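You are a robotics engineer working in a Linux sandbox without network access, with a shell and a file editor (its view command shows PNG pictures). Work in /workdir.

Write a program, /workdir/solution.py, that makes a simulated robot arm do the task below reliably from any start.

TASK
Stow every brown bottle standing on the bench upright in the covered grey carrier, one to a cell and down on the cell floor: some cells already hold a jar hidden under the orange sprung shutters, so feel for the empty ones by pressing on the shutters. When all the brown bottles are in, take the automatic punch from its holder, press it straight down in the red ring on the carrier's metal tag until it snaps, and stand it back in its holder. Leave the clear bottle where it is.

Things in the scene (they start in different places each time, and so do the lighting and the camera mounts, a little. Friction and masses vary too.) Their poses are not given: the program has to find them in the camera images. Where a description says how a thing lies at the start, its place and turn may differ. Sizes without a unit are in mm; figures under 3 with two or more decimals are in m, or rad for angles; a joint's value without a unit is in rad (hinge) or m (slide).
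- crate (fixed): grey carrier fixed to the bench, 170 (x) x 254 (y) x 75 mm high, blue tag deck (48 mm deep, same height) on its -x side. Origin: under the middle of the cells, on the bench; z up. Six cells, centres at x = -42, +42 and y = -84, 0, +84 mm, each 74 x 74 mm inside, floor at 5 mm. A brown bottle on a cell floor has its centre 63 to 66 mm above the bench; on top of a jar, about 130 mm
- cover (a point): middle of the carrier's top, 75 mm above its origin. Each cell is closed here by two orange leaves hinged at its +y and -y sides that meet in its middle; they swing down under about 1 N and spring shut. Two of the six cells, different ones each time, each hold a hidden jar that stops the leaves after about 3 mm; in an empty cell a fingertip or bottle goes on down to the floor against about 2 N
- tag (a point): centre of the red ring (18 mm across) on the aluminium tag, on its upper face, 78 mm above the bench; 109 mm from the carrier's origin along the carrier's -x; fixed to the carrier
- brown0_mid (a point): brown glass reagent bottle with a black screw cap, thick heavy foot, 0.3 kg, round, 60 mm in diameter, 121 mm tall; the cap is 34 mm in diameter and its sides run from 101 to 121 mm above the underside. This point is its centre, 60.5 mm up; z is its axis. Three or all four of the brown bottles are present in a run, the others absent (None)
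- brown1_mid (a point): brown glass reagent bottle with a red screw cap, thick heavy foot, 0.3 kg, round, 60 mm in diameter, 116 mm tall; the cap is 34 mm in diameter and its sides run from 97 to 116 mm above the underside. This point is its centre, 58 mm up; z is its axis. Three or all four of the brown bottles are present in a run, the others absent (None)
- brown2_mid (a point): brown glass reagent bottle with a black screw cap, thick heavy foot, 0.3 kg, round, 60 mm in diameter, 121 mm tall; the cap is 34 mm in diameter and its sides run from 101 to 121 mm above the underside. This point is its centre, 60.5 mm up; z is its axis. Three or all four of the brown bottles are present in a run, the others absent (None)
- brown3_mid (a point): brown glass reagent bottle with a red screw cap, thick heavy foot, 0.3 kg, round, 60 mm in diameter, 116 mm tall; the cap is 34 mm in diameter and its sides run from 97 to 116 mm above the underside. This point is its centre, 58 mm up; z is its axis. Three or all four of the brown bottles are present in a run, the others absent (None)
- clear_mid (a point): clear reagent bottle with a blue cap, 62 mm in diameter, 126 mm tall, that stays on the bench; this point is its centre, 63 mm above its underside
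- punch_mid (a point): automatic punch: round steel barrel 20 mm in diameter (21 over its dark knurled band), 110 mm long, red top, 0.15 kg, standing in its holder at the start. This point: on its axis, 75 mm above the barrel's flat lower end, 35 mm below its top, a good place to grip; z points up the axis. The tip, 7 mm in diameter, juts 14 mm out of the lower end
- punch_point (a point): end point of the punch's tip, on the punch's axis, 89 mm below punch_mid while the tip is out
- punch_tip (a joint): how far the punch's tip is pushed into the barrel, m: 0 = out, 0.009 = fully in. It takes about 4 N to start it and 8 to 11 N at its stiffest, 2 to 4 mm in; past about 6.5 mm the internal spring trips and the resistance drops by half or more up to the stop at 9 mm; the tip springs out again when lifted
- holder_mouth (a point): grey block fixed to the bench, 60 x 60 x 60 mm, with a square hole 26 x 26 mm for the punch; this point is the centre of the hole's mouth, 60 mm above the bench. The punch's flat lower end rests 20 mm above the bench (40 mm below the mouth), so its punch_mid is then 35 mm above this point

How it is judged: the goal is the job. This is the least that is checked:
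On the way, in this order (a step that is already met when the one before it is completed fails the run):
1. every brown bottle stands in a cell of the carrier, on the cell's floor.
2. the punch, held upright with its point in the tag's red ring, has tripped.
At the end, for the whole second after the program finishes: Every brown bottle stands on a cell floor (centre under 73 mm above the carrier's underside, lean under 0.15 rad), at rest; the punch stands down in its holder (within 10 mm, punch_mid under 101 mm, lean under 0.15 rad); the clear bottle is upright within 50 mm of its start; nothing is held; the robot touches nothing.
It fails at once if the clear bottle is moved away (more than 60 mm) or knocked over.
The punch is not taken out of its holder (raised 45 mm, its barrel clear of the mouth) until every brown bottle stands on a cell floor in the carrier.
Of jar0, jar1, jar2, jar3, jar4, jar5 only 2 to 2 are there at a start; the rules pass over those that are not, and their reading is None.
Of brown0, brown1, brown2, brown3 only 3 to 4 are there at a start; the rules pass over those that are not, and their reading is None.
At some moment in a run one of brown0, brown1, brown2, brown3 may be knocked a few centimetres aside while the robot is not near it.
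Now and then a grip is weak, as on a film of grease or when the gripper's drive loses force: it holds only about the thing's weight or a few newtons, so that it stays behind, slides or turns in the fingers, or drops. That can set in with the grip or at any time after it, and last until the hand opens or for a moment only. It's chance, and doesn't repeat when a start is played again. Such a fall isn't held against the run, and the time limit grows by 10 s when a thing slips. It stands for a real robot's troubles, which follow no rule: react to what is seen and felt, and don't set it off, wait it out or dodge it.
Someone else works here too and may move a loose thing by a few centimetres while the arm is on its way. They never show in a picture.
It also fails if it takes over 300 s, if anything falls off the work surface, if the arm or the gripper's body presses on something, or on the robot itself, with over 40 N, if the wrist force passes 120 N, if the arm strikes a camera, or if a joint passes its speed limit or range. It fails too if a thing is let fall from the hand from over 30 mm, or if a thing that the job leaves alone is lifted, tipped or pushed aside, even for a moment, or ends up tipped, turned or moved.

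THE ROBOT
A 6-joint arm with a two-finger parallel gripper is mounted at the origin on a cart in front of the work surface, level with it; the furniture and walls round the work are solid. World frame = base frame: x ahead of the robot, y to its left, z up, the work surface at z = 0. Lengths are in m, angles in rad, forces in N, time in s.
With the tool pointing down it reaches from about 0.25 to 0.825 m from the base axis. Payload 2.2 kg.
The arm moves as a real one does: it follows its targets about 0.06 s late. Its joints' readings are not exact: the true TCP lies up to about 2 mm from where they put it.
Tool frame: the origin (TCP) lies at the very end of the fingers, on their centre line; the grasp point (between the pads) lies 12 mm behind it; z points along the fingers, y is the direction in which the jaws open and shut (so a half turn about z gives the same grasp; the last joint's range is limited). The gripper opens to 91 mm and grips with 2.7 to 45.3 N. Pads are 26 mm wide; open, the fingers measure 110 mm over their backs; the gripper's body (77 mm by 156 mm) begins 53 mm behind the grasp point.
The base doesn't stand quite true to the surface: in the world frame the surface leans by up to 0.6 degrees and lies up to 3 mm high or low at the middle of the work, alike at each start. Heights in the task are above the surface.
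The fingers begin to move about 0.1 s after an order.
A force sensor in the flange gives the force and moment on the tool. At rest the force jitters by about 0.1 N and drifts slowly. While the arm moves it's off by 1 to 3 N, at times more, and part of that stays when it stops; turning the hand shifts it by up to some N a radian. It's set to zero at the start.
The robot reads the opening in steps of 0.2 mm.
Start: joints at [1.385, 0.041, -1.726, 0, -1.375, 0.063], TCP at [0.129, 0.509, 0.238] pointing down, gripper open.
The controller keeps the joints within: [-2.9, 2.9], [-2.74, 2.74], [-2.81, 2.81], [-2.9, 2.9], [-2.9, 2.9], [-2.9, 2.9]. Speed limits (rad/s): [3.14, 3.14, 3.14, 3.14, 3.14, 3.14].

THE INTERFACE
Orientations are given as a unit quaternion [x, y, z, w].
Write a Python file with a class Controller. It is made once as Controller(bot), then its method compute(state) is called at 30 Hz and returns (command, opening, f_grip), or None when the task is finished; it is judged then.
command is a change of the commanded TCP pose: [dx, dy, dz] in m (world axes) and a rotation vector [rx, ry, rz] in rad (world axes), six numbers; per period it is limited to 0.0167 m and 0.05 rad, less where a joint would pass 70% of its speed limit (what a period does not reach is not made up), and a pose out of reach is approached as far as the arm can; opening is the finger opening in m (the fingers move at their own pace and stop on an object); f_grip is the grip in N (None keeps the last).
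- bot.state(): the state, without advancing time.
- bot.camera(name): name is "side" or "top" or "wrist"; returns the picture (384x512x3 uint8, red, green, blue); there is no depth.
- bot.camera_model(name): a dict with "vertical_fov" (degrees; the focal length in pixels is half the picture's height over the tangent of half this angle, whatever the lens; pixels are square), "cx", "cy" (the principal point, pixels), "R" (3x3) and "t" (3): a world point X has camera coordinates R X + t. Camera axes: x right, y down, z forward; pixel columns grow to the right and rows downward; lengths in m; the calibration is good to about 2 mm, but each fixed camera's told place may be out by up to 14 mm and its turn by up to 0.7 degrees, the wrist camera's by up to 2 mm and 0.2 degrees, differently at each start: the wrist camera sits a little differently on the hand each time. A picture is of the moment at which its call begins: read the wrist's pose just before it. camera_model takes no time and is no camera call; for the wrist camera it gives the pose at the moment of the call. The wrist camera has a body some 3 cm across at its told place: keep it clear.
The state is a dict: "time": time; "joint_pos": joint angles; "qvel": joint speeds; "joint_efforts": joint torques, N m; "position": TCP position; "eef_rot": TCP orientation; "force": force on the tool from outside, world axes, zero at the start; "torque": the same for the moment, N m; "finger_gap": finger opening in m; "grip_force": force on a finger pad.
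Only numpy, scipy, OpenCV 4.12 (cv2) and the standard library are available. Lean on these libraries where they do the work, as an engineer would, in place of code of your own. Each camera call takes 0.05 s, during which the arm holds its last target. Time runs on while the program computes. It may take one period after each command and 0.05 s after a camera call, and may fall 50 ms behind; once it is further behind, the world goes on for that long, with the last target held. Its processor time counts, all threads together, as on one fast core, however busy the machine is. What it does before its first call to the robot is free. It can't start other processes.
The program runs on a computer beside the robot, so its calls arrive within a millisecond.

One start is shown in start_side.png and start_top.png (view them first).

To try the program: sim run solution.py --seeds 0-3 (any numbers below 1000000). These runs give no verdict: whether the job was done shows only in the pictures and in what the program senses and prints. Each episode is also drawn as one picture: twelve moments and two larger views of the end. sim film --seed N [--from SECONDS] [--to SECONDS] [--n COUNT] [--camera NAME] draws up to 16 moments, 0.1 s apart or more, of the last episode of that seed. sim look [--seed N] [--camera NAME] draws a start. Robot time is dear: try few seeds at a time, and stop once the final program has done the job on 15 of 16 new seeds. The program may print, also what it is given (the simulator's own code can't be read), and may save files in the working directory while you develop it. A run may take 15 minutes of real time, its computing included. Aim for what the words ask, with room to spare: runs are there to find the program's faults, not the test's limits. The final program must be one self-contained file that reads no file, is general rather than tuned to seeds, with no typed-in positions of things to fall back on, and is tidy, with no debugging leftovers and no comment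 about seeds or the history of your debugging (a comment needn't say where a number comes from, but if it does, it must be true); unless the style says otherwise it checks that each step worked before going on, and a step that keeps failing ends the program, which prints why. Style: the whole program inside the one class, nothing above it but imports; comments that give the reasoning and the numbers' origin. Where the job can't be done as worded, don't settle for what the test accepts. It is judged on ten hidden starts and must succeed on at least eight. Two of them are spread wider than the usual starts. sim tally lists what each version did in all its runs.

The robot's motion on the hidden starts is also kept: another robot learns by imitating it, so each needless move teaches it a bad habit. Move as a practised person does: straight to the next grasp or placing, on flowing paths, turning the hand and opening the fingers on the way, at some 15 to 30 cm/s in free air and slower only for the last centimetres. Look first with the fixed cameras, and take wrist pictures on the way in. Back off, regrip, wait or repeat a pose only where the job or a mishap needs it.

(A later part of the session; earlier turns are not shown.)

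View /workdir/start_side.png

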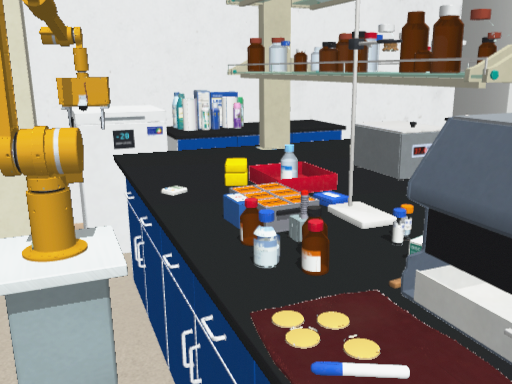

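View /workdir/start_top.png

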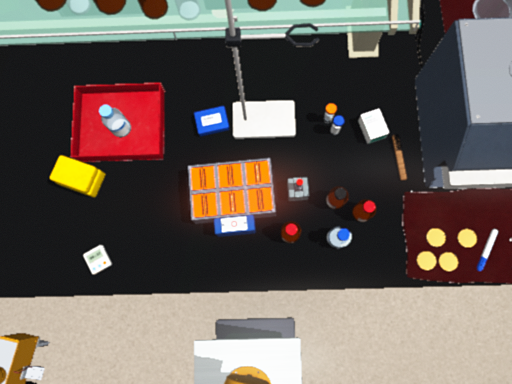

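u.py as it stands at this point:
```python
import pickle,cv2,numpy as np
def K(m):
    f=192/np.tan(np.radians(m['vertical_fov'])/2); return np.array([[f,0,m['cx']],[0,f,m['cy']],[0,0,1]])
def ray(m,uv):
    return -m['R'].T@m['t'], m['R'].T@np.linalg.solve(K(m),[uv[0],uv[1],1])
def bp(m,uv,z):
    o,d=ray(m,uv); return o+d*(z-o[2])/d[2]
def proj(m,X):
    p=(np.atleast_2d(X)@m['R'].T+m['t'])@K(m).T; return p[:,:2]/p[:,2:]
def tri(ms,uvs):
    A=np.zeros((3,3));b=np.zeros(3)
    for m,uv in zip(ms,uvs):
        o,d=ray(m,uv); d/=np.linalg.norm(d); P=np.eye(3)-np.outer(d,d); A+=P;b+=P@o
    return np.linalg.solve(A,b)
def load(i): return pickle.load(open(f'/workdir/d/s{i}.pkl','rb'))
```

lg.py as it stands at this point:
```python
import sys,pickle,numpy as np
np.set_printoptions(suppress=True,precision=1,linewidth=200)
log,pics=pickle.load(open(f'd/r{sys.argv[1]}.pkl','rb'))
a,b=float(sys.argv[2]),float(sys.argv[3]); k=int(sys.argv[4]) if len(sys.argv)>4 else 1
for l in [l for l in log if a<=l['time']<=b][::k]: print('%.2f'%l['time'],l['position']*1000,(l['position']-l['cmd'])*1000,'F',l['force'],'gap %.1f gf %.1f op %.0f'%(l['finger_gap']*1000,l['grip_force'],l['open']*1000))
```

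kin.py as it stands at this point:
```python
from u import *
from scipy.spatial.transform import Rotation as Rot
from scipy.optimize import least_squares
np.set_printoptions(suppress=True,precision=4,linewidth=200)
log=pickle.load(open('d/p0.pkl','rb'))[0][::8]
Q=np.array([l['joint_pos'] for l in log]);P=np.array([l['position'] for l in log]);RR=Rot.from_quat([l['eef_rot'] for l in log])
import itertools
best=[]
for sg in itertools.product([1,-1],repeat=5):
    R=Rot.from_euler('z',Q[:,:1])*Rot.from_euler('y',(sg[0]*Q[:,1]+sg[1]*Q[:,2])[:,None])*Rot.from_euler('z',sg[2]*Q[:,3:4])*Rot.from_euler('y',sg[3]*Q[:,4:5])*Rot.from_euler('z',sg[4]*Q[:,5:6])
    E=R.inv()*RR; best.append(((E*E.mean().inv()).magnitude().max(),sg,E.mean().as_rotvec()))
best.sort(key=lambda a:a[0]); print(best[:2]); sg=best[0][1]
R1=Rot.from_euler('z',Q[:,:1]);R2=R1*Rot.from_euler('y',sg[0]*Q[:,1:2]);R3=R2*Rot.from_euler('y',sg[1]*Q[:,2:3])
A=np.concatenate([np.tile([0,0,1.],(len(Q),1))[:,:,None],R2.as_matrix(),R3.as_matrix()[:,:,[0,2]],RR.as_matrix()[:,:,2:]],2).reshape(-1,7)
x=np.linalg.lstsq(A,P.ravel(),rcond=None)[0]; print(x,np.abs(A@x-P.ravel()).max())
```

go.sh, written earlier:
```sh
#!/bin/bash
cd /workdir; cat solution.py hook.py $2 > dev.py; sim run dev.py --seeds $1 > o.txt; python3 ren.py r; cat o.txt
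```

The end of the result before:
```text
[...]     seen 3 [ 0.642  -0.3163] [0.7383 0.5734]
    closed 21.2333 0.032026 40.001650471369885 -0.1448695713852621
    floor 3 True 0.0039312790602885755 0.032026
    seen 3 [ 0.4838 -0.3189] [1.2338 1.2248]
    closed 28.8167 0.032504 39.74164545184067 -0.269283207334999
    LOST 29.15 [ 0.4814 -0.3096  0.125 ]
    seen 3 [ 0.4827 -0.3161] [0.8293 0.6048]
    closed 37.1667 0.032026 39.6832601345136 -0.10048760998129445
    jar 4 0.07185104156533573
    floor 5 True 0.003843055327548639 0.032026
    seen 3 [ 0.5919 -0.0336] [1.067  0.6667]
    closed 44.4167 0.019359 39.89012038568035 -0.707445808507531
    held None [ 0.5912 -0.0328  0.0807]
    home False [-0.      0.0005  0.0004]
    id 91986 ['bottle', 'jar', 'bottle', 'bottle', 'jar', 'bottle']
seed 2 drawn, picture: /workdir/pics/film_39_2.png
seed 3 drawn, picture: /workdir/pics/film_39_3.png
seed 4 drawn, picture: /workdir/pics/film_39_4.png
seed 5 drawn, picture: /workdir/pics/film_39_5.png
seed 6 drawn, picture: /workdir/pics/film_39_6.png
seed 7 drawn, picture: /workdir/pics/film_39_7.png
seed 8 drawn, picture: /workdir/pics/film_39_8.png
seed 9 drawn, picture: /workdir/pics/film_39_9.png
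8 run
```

```bash
cd /workdir; python3 - <<'E'
from u import *
np.set_printoptions(suppress=True,precision=1,linewidth=200)
for s in range(2,10):
    log,pics=pickle.load(open(f'd/r{s}.pkl','rb'))
    for a,b in zip(log,log[1:]):
        if a['open']==0 and a['grip_force']>36 and b['open']==0 and (abs(a['grip_force']-b['grip_force'])>.9 or abs(a['finger_gap']-b['finger_gap'])>.0003): print(s,'%.2f'%b['time'],b['position']*1000,a['grip_force'].__round__(1),round(b['grip_force'],1),a['finger_gap'],b['finger_gap'],b['force'])
    l=max(log,key=lambda l:np.linalg.norm(l['force'])); print('  peak',s,l['time'],l['position']*1000,l['force'],'cpu',sorted([round(l['cpu'],3) for l in log])[-8:])
log,pics=pickle.load(open(f'd/r5.pkl','rb'))
cv2.imwrite('a.png',np.hstack([p[3][:,:,::-1] for p in pics[-3:]]))
E
python3 lg.py 9 28.7 29.2; sim tally | tail -3
```

View /workdir/a.png

```text
  peak 2 44.1833 [ 444.6 -172.6   80.8] [-5.5  3.4 35.8] cpu [0.064, 0.064, 0.089, 0.092, 0.095, 0.127, 0.172, 0.457]
  peak 3 41.1333 [500.7 -31.2  81.2] [-7.2  1.3 33.9] cpu [0.054, 0.054, 0.067, 0.083, 0.09, 0.115, 0.147, 0.412]
  peak 4 34.2333 [494.7 -24.8  79. ] [-5.6  1.6 34.4] cpu [0.058, 0.076, 0.079, 0.088, 0.101, 0.109, 0.137, 0.412]
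5 13.77 [654.8 -18.1 202.9] 39.6 35.3 0.032265 0.032265 [-1.4 -0.9 -2. ]
  peak 5 30.2333 [614.9 179.6 169.9] [-2.6  1.5 13.8] cpu [0.063, 0.064, 0.065, 0.07, 0.114, 0.131, 0.164, 0.419]
  peak 6 36.4 [ 434.2 -114.    81.9] [-7.4  2.8 37.9] cpu [0.053, 0.093, 0.095, 0.097, 0.103, 0.118, 0.132, 0.399]
7 5.52 [ 485.4 -248.2  146.5] 40.0 34.4 0.032026 0.032026 [-0.1  1.2 -1.2]
7 23.72 [558.6  83.3 225.9] 40.0 24.7 0.032265 0.032265 [-0.9  0.1 -1. ]
  peak 7 35.2167 [ 510.  -146.5   81.6] [-6.6  1.5 31.5] cpu [0.043, 0.044, 0.044, 0.046, 0.071, 0.093, 0.108, 0.519]
  peak 8 32.6833 [449.7  20.   81.9] [-6.3 -0.9 38.8] cpu [0.052, 0.052, 0.075, 0.076, 0.095, 0.105, 0.114, 0.353]
9 29.02 [ 482.9 -317.8  106.1] 40.0 21.7 0.032265 0.032265 [-0.  -0.4 -2. ]
  peak 9 50.1 [591.7 -32.4  80.5] [-5.   0.4 25.7] cpu [0.073, 0.082, 0.092, 0.099, 0.116, 0.118, 0.134, 0.358]
28.72 [ 483.8 -318.4  104.2] [-0.   0.4 -0.2] F [-0.   0.6 -0.3] gap 40.9 gf 0.0 op 0
28.75 [ 483.8 -318.4  104.2] [-0.   0.4 -0.2] F [-0.1  0.4 -0.2] gap 37.3 gf 0.0 op 0
28.78 [ 483.8 -318.4  104.2] [-0.   0.5 -0.2] F [-1.3  0.6  1. ] gap 33.5 gf 1.3 op 0
28.82 [ 483.9 -318.4  104.2] [ 0.   0.5 -0.2] F [ 0.3  0.5 -0.7] gap 32.5 gf 39.7 op 0
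28.85 [ 483.8 -318.4  104.2] [ 0.   0.5 -0.3] F [ 0.2  0.3 -1.1] gap 32.3 gf 39.7 op 0
28.88 [ 483.9 -318.4  104.2] [ 0.   0.5 -0.7] F [ 0.4  0.3 -1.1] gap 32.3 gf 39.7 op 0
28.92 [ 483.9 -318.4  104.2] [ 0.   0.5 -1.9] F [ 0.4  0.3 -1. ] gap 32.3 gf 39.7 op 0
28.95 [ 483.8 -318.4  104.2] [-0.   0.5 -3.9] F [ 0.3 -0.  -2.7] gap 32.3 gf 39.7 op 0
28.98 [ 483.7 -318.4  104.6] [-0.2  0.4 -6.7] F [-1.9 -0.3 -3.4] gap 32.3 gf 40.0 op 0
29.02 [ 482.9 -317.8  106.1] [-1.1  0.3 -9.7] F [-0.  -0.4 -2. ] gap 32.3 gf 21.7 op 0
29.05 [ 481.6 -316.7  108.6] [ -2.6  -0.2 -12.6] F [ 0.9 -0.4 -3.2] gap 32.0 gf 18.8 op 0
29.08 [ 480.6 -315.1  112.5] [ -4.2  -1.4 -14.7] F [-0.1 -0.2 -3.5] gap 32.0 gf 18.2 op 0
29.12 [ 480.5 -312.8  118.2] [ -5.2  -3.7 -15.5] F [-0.5 -1.7 -3.1] gap 31.5 gf 18.0 op 0
29.15 [ 481.4 -309.6  125. ] [ -5.5  -6.6 -15.3] F [-0.6 -1.5 -1.1] gap 25.6 gf 0.0 op 62
29.18 [ 483.  -305.1  132.1] [-3.9 -2.  -8.2] F [-0.2  1.9  0.6] gap 18.4 gf 0.0 op 62
version 5, dev.py: 3 runs, on seeds 0-1; peak wrist force 36 N, highest fall 15 mm, largest shift of a thing to be left alone 0 mm
version 6, dev.py: 8 runs, on seeds 2-9; peak wrist force 34 N, highest fall 0 mm, largest shift of a thing to be left alone 0 mm
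The program as it stands hasn't run.
```

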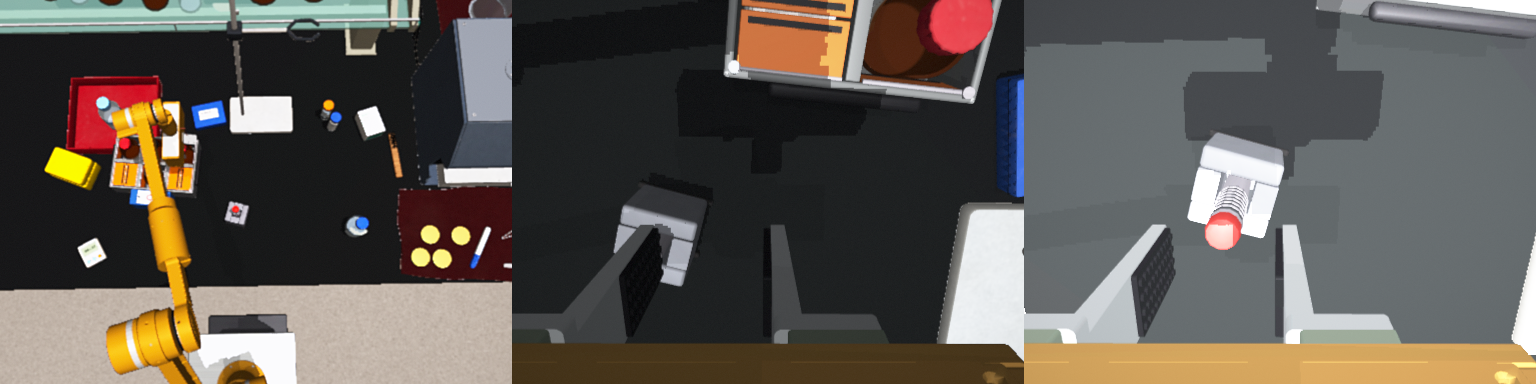

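```bash
cd /workdir; cat > drop1.py <<'E'
_C2=Controller
class Controller(_C2):
    def _job(self):
        view = self._view("top")
        self.carrier = self._find_carrier(view); self.punch = self._find_punch(view); self._survey(view)
        yield from self._pass_carrier()
        rng=np.random.default_rng(self._id)
        ys=list(rng.permutation([-0.20,-0.13,-0.07,0.0])+rng.uniform(-.03,.03,4))
        self.cells=['unknown']*6; k=0
        while self.bottles:
            bottle = min(self.bottles, key=lambda b: np.linalg.norm(b.xy - self.carrier[:2]))
            yield from self._pick_bottle(bottle)
            xy = self._on_carrier(self.CELLS[k%2]); k+=1
            self._route(np.r_[xy, self.bench+self.hang + self.COVER + 0.010], hang=self.hang, radius=0.03)
            y=ys.pop()
            while len(self.plan) and self._in_carrier(self.position[:2],self.carrier)[1]<y-0.035: yield
            self.opening=self.CAP_OPENING; self.holding=0
            for _ in range(9): yield
            p=self.state['position'].copy(); print('drop',self.state['time'],y,p)
            self.plan=np.zeros((0,6))
            self._add(np.r_[0,0,0.27-self.position[2]],0.2); yield from self._run()
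            self._view('wrist')
            self.others.append(SimpleNamespace(xy=p[:2]))
        self._route(np.r_[self.carrier[:2] + [-0.2, 0.25], 0.27], 0, 0.04); yield from self._run()
        self._view('top'); self._view('side')
E
./go.sh 1-3 drop1.py | grep -e seed -e drop -e peaks -e Error; ./go.sh 6 drop1.py | grep -e seed -e drop -e peaks -e Error; python3 - <<'E'
from u import *
rows=[]
for s in [1,2,3,6]:
    log,pics=pickle.load(open(f'd/r{s}.pkl','rb')); pickle.dump((log,pics),open(f'd/drop{s}.pkl','wb'))
    w=[p[3] for p in pics if p[0]=='wrist' and p[2]['position'][2]>.255][-4:]
    w+=[w[0]*0]*(4-len(w))
    rows.append(np.hstack([cv2.resize(i,None,fx=.75,fy=.75,interpolation=cv2.INTER_AREA) for i in w]+[cv2.resize(pics[-2][3][100:292,70:326],None,fx=1.5,fy=1.5)])[:,:,::-1])
cv2.imwrite('a.png',np.vstack(rows))
E
```

View /workdir/a.png

```text
seed 1: ran (27.93 s, 0.07 s of it while the program computed)
  peaks (forces smoothed over 0.04 s; joint_speed as a share of its limit): {'wrist_N': 5.03, 'joint_speed': 0.31}
    drop 5.5667 -0.2255583776140316 [0.5313 0.0832 0.2019]
    drop 11.25 0.02944753999949313 [0.517  0.3385 0.2164]
    drop 18.0333 -0.12815355639643167 [0.4246 0.1663 0.2502]
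    drop 24.5833 -0.04656393290035687 [0.5252 0.2694 0.2531]
seed 2: ran (26.73 s, 0.2 s of it while the program computed)
  peaks (forces smoothed over 0.04 s; joint_speed as a share of its limit): {'wrist_N': 11.59, 'joint_speed': 0.3}; upsets: ['brown0 was moved 19 mm at 4.0 s']
    drop 5.9333 -0.06811218535462439 [0.5179 0.1535 0.1985]
    drop 11.85 -0.010489144903056958 [0.5869 0.2009 0.2455]
    drop 17.4 -0.14002045037720892 [0.5366 0.0845 0.2545]
    drop 22.9833 -0.19297444516548018 [0.5032 0.0368 0.25  ]
seed 3: ran (25.68 s, 0.12 s of it while the program computed)
  peaks (forces smoothed over 0.04 s; joint_speed as a share of its limit): {'wrist_N': 4.76, 'joint_speed': 0.26}; upsets: ['brown0 was moved 25 mm at 4.1 s']
    drop 6.4833 -0.12736318983223016 [0.6179 0.078  0.2564]
    drop 11.4667 0.014727869611344473 [0.6298 0.2133 0.2327]
    drop 16.7167 -0.21058818060270074 [ 0.5593 -0.0054  0.2528]
    drop 22.3 -0.0653508169801944 [0.6299 0.1473 0.255 ]
seed 1 drawn, picture: /workdir/pics/film_42_1.png
seed 2 drawn, picture: /workdir/pics/film_42_2.png
seed 3 drawn, picture: /workdir/pics/film_42_3.png
seed 6: ran (9.51 s, 0.19 s of it while the program computed)
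  peaks (forces smoothed over 0.04 s; joint_speed as a share of its limit): {'wrist_N': 4.58, 'joint_speed': 0.32}
    drop 5.1917 -0.15956839259488184 [0.5393 0.0172 0.2069]
        self.job.throw(LookupError("lost"))
    LookupError: lost
seed 6 drawn, picture: /workdir/pics/film_43_6.png
```

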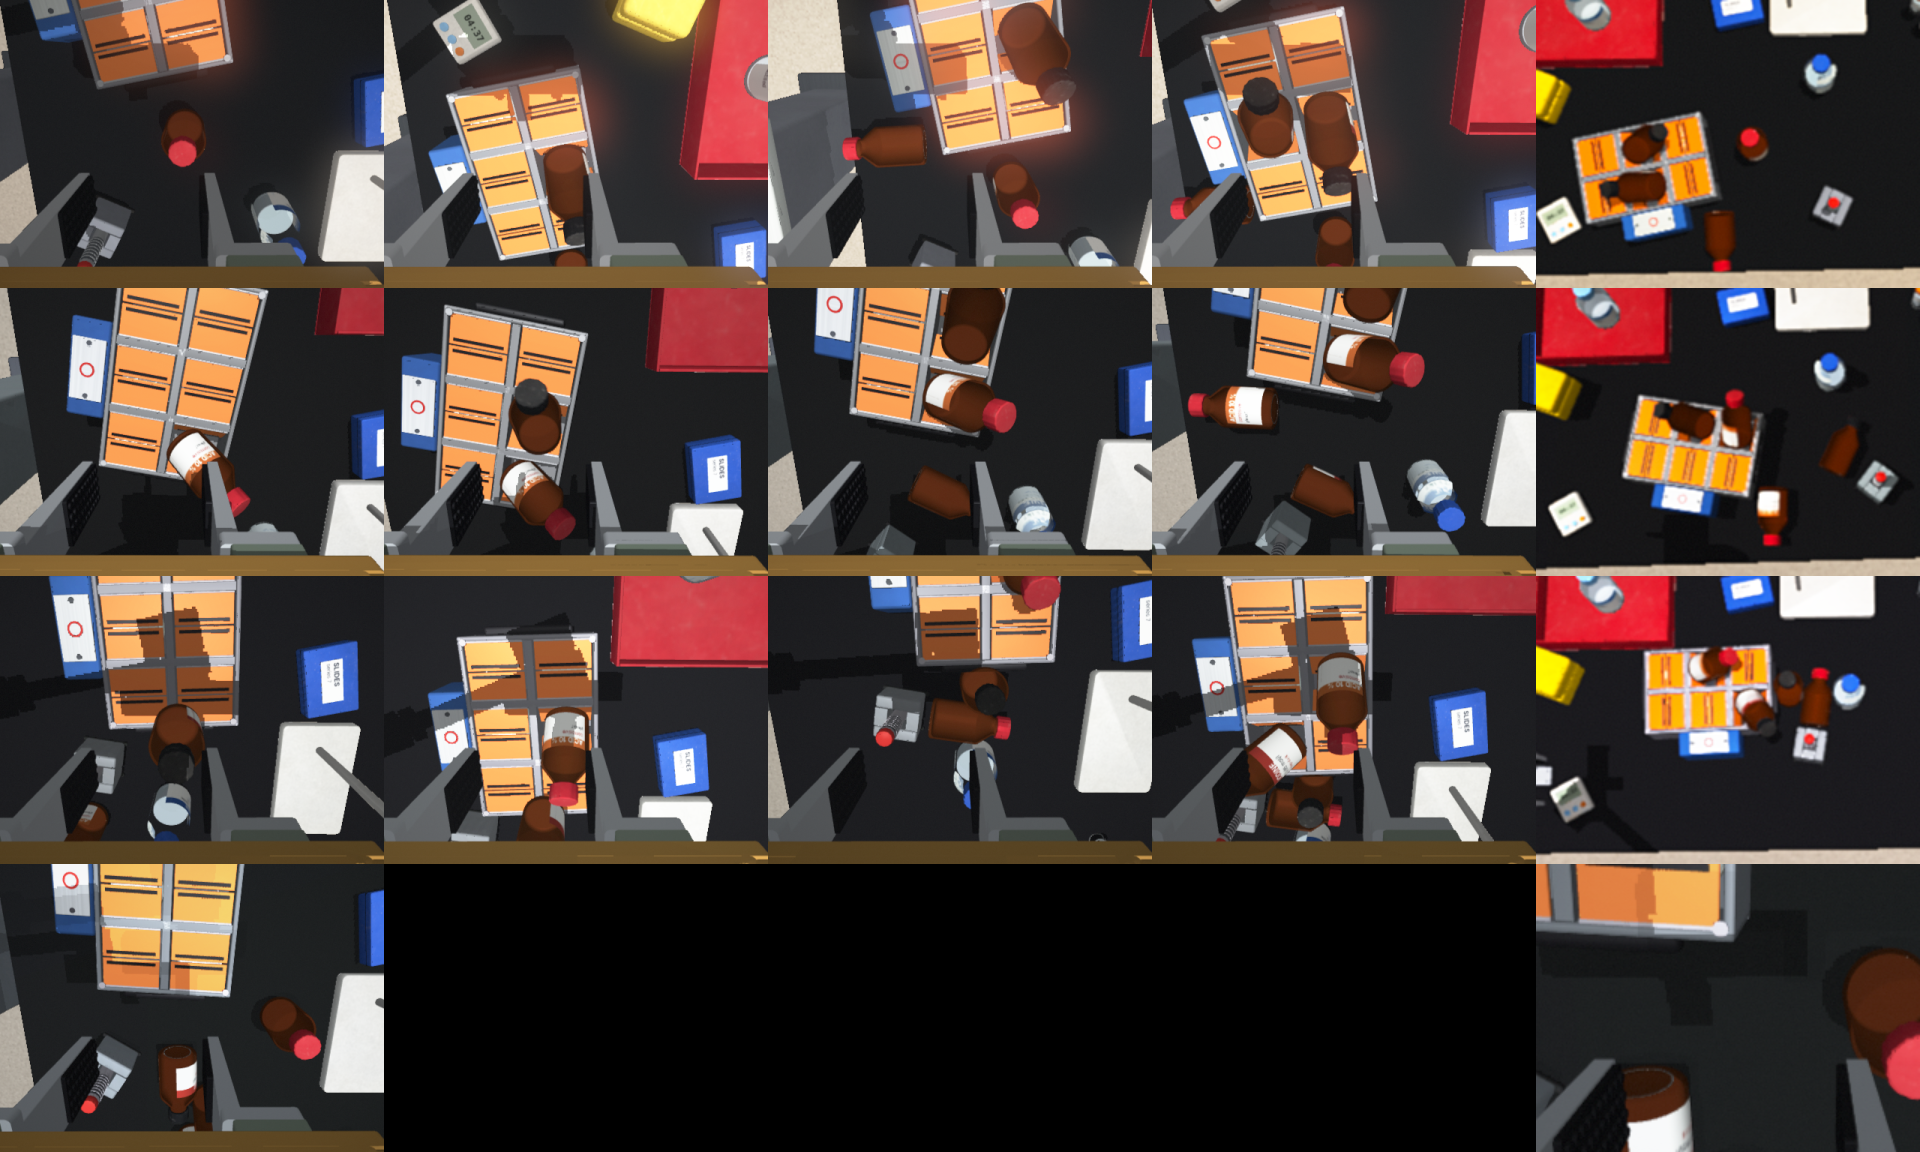

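```bash
cd /workdir; cat >> kin.py <<'E'
R4=R3*Rot.from_euler('z',sg[2]*Q[:,3:4]); R5=R4*Rot.from_euler('y',sg[3]*Q[:,4:5])
A=np.concatenate([np.tile([0,0,1.],(len(Q),1))[:,:,None],R1.as_matrix()[:,:,:2],R2.as_matrix()[:,:,[0,2]],R3.as_matrix()[:,:,[0,2]],R4.as_matrix()[:,:,:2],R5.as_matrix()[:,:,[0,2]]],2).reshape(-1,11)
x=np.linalg.lstsq(A,P.ravel(),rcond=None)[0]; print(x,np.abs(A@x-P.ravel()).max())
E
python3 kin.py; python3 - <<'E'
from u import *
rows=[]
for s in [1,2,3]:
    log,pics=pickle.load(open(f'd/drop{s}.pkl','rb'))
    w=[p[3] for p in pics if p[0]=='wrist' and p[2]['position'][2]>.255][-4:]
    o=[]
    for im in w:
        r,g,b=im.astype('f4').transpose(2,0,1); warm=r-b; y=g-b
        m=(warm>14)&(warm>.35*r)&(y>.12*warm)&(y<.55*warm)
        v=cv2.applyColorMap(im[...,0],cv2.COLORMAP_NIPY_SPECTRAL if hasattr(cv2,'COLORMAP_NIPY_SPECTRAL') else cv2.COLORMAP_TURBO); v[~m]=im[~m][:,::-1]//3
        print(s,np.histogram(r[:320][m[:320]],np.arange(20,270,15))[0], np.median(g[(abs(warm)<6)&(r<70)]))
        o.append(v)
    rows.append(np.hstack(o))
cv2.imwrite('a.png',np.vstack(rows))
log,pics=pickle.load(open(f'd/r5.pkl','rb')); print(pics[-1][3][214:252:3,186:214:4].reshape(13,-1))
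E
```

View /workdir/a.png

```text
[(np.float64(8.30891350005123e-16), (1, -1, 1, -1, 1), array([0.    , 0.    , 3.1416])), (np.float64(0.5252230946413887), (-1, 1, -1, -1, -1), array([-2.8256, -0.0086, -0.009 ]))]
[ 0.2473  0.0069 -0.0322  0.3907 -0.0019  0.5109  0.2998] 0.024892049327915944
[ 0.2488 -0.      0.0109  0.      0.3915 -0.      0.5179  0.     -0.0437  0.      0.3006] 4.399258735077183e-15
1 [  10  423 1812 1661 1761  560  303  308 1192 4599  188  135   75  128
  423 5128] 29.0
1 [   0   14  569 1262 2491  915 1125 1821  694  231  285  390  806 1539
  408 1436] 41.0
1 [   0   27  219 2963 2683 3403 7215 1544  741  373  305  335  950 1495
  427 1560] 40.0
1 [   0   98  601 1212 2818 5153 3838  330  271  333  518  595 5976  921
  352 1213] 41.0
2 [   10   164   597   633   504   352   387   222   395   188   256   406
   477   482  1234 22396] 29.0
2 [   29   982  1169  1084  3208   494   278   240   339   212   184   285
   407   373   832 15633] 30.0
2 [   61  3060  3571  2450  5502   457   128   164   321    82   198   346
   209   253   629 10059] 28.0
2 [ 164 1920 1989 3064 6060  913  127  293  118   67  173  254  246  268
  549 7376] 29.0
3 [  25 1204  609  469 2038  596  928 8725   69   84  143   61  174  172
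  221 9564] 29.0
3 [   0    8  618  860 1674 1038  327  419  710 6235  233  224  157  401
  372 1764] 37.0
3 [  35  715 1318 1486 2039 1367  388 4139   53   74   59  102  129  205
  191 5192] 29.0
3 [  17 1322 2311 3345 2036  881  571 5120  146  146  241  208  253  340
  331 7824] 30.0
[[253 253 254 209 162 169 231  77  75 230  77  74 231  76  74 224  75  73
  213 201 209]
 [223 185 195 234  79  76 244  84  82 244  83  81 244  84  82 237  81  78
  225  75  72]
 [237  81  78 253  95  91 255 135 128 255 147 142 255 144 138 247  86  82
  238  80  78]
 [255 110 106 255 124 119 255 135 130 255 147 141 255 149 143 255 145 140
  250  91  86]
 [255 208 199 255 230 223 255 242 236 255 245 239 255 243 238 255 235 227
  255 131 127]
 [255 213 203 255 230 224 255 236 229 255 240 234 255 237 232 255 234 226
  255 128 124]
 [255 217 208 255 224 217 255 229 223 255 235 228 255 230 223 255 225 219
  255 122 117]
 [255 210 201 255 219 210 255 224 217 255 228 221 255 225 218 255 220 211
  255 120 115]
 [255 207 197 255 215 205 255 220 212 255 222 215 255 219 210 255 213 203
  255 117 112]
 [255 201 192 255 207 198 255 214 204 255 216 207 255 213 204 255 207 197
  255 115 110]
 [255 160 155 255 202 193 255 204 195 255 206 198 255 204 195 255 201 192
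  254 109 106]
 [105 111 113 248 126 124 255 200 192 255 200 191 255 198 190 254 130 128
   99 105 107]
 [105 112 114 105 111 114 105 111 114 105 111 113  99 105 108  98 105 107
   98 105 107]]
```

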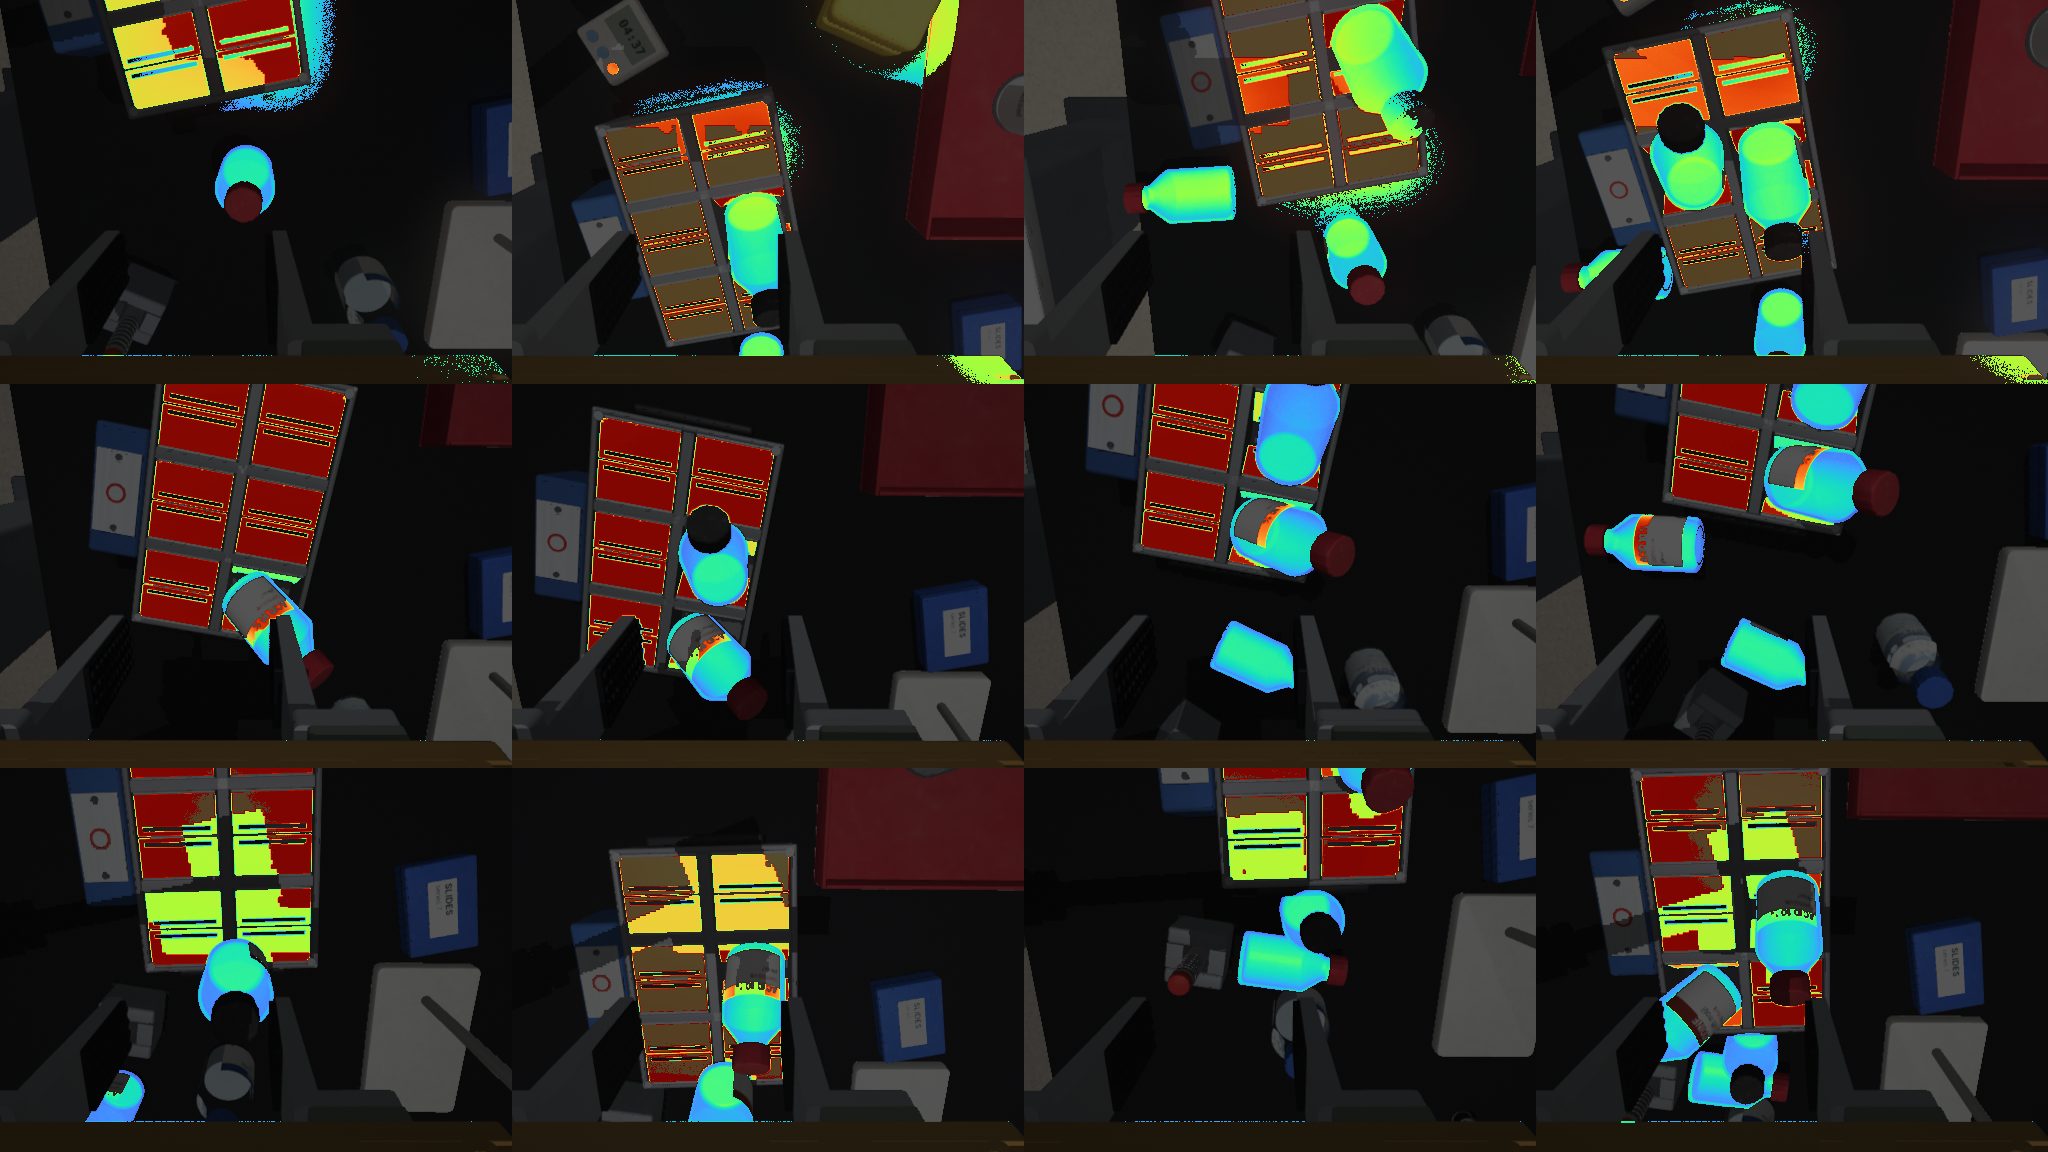

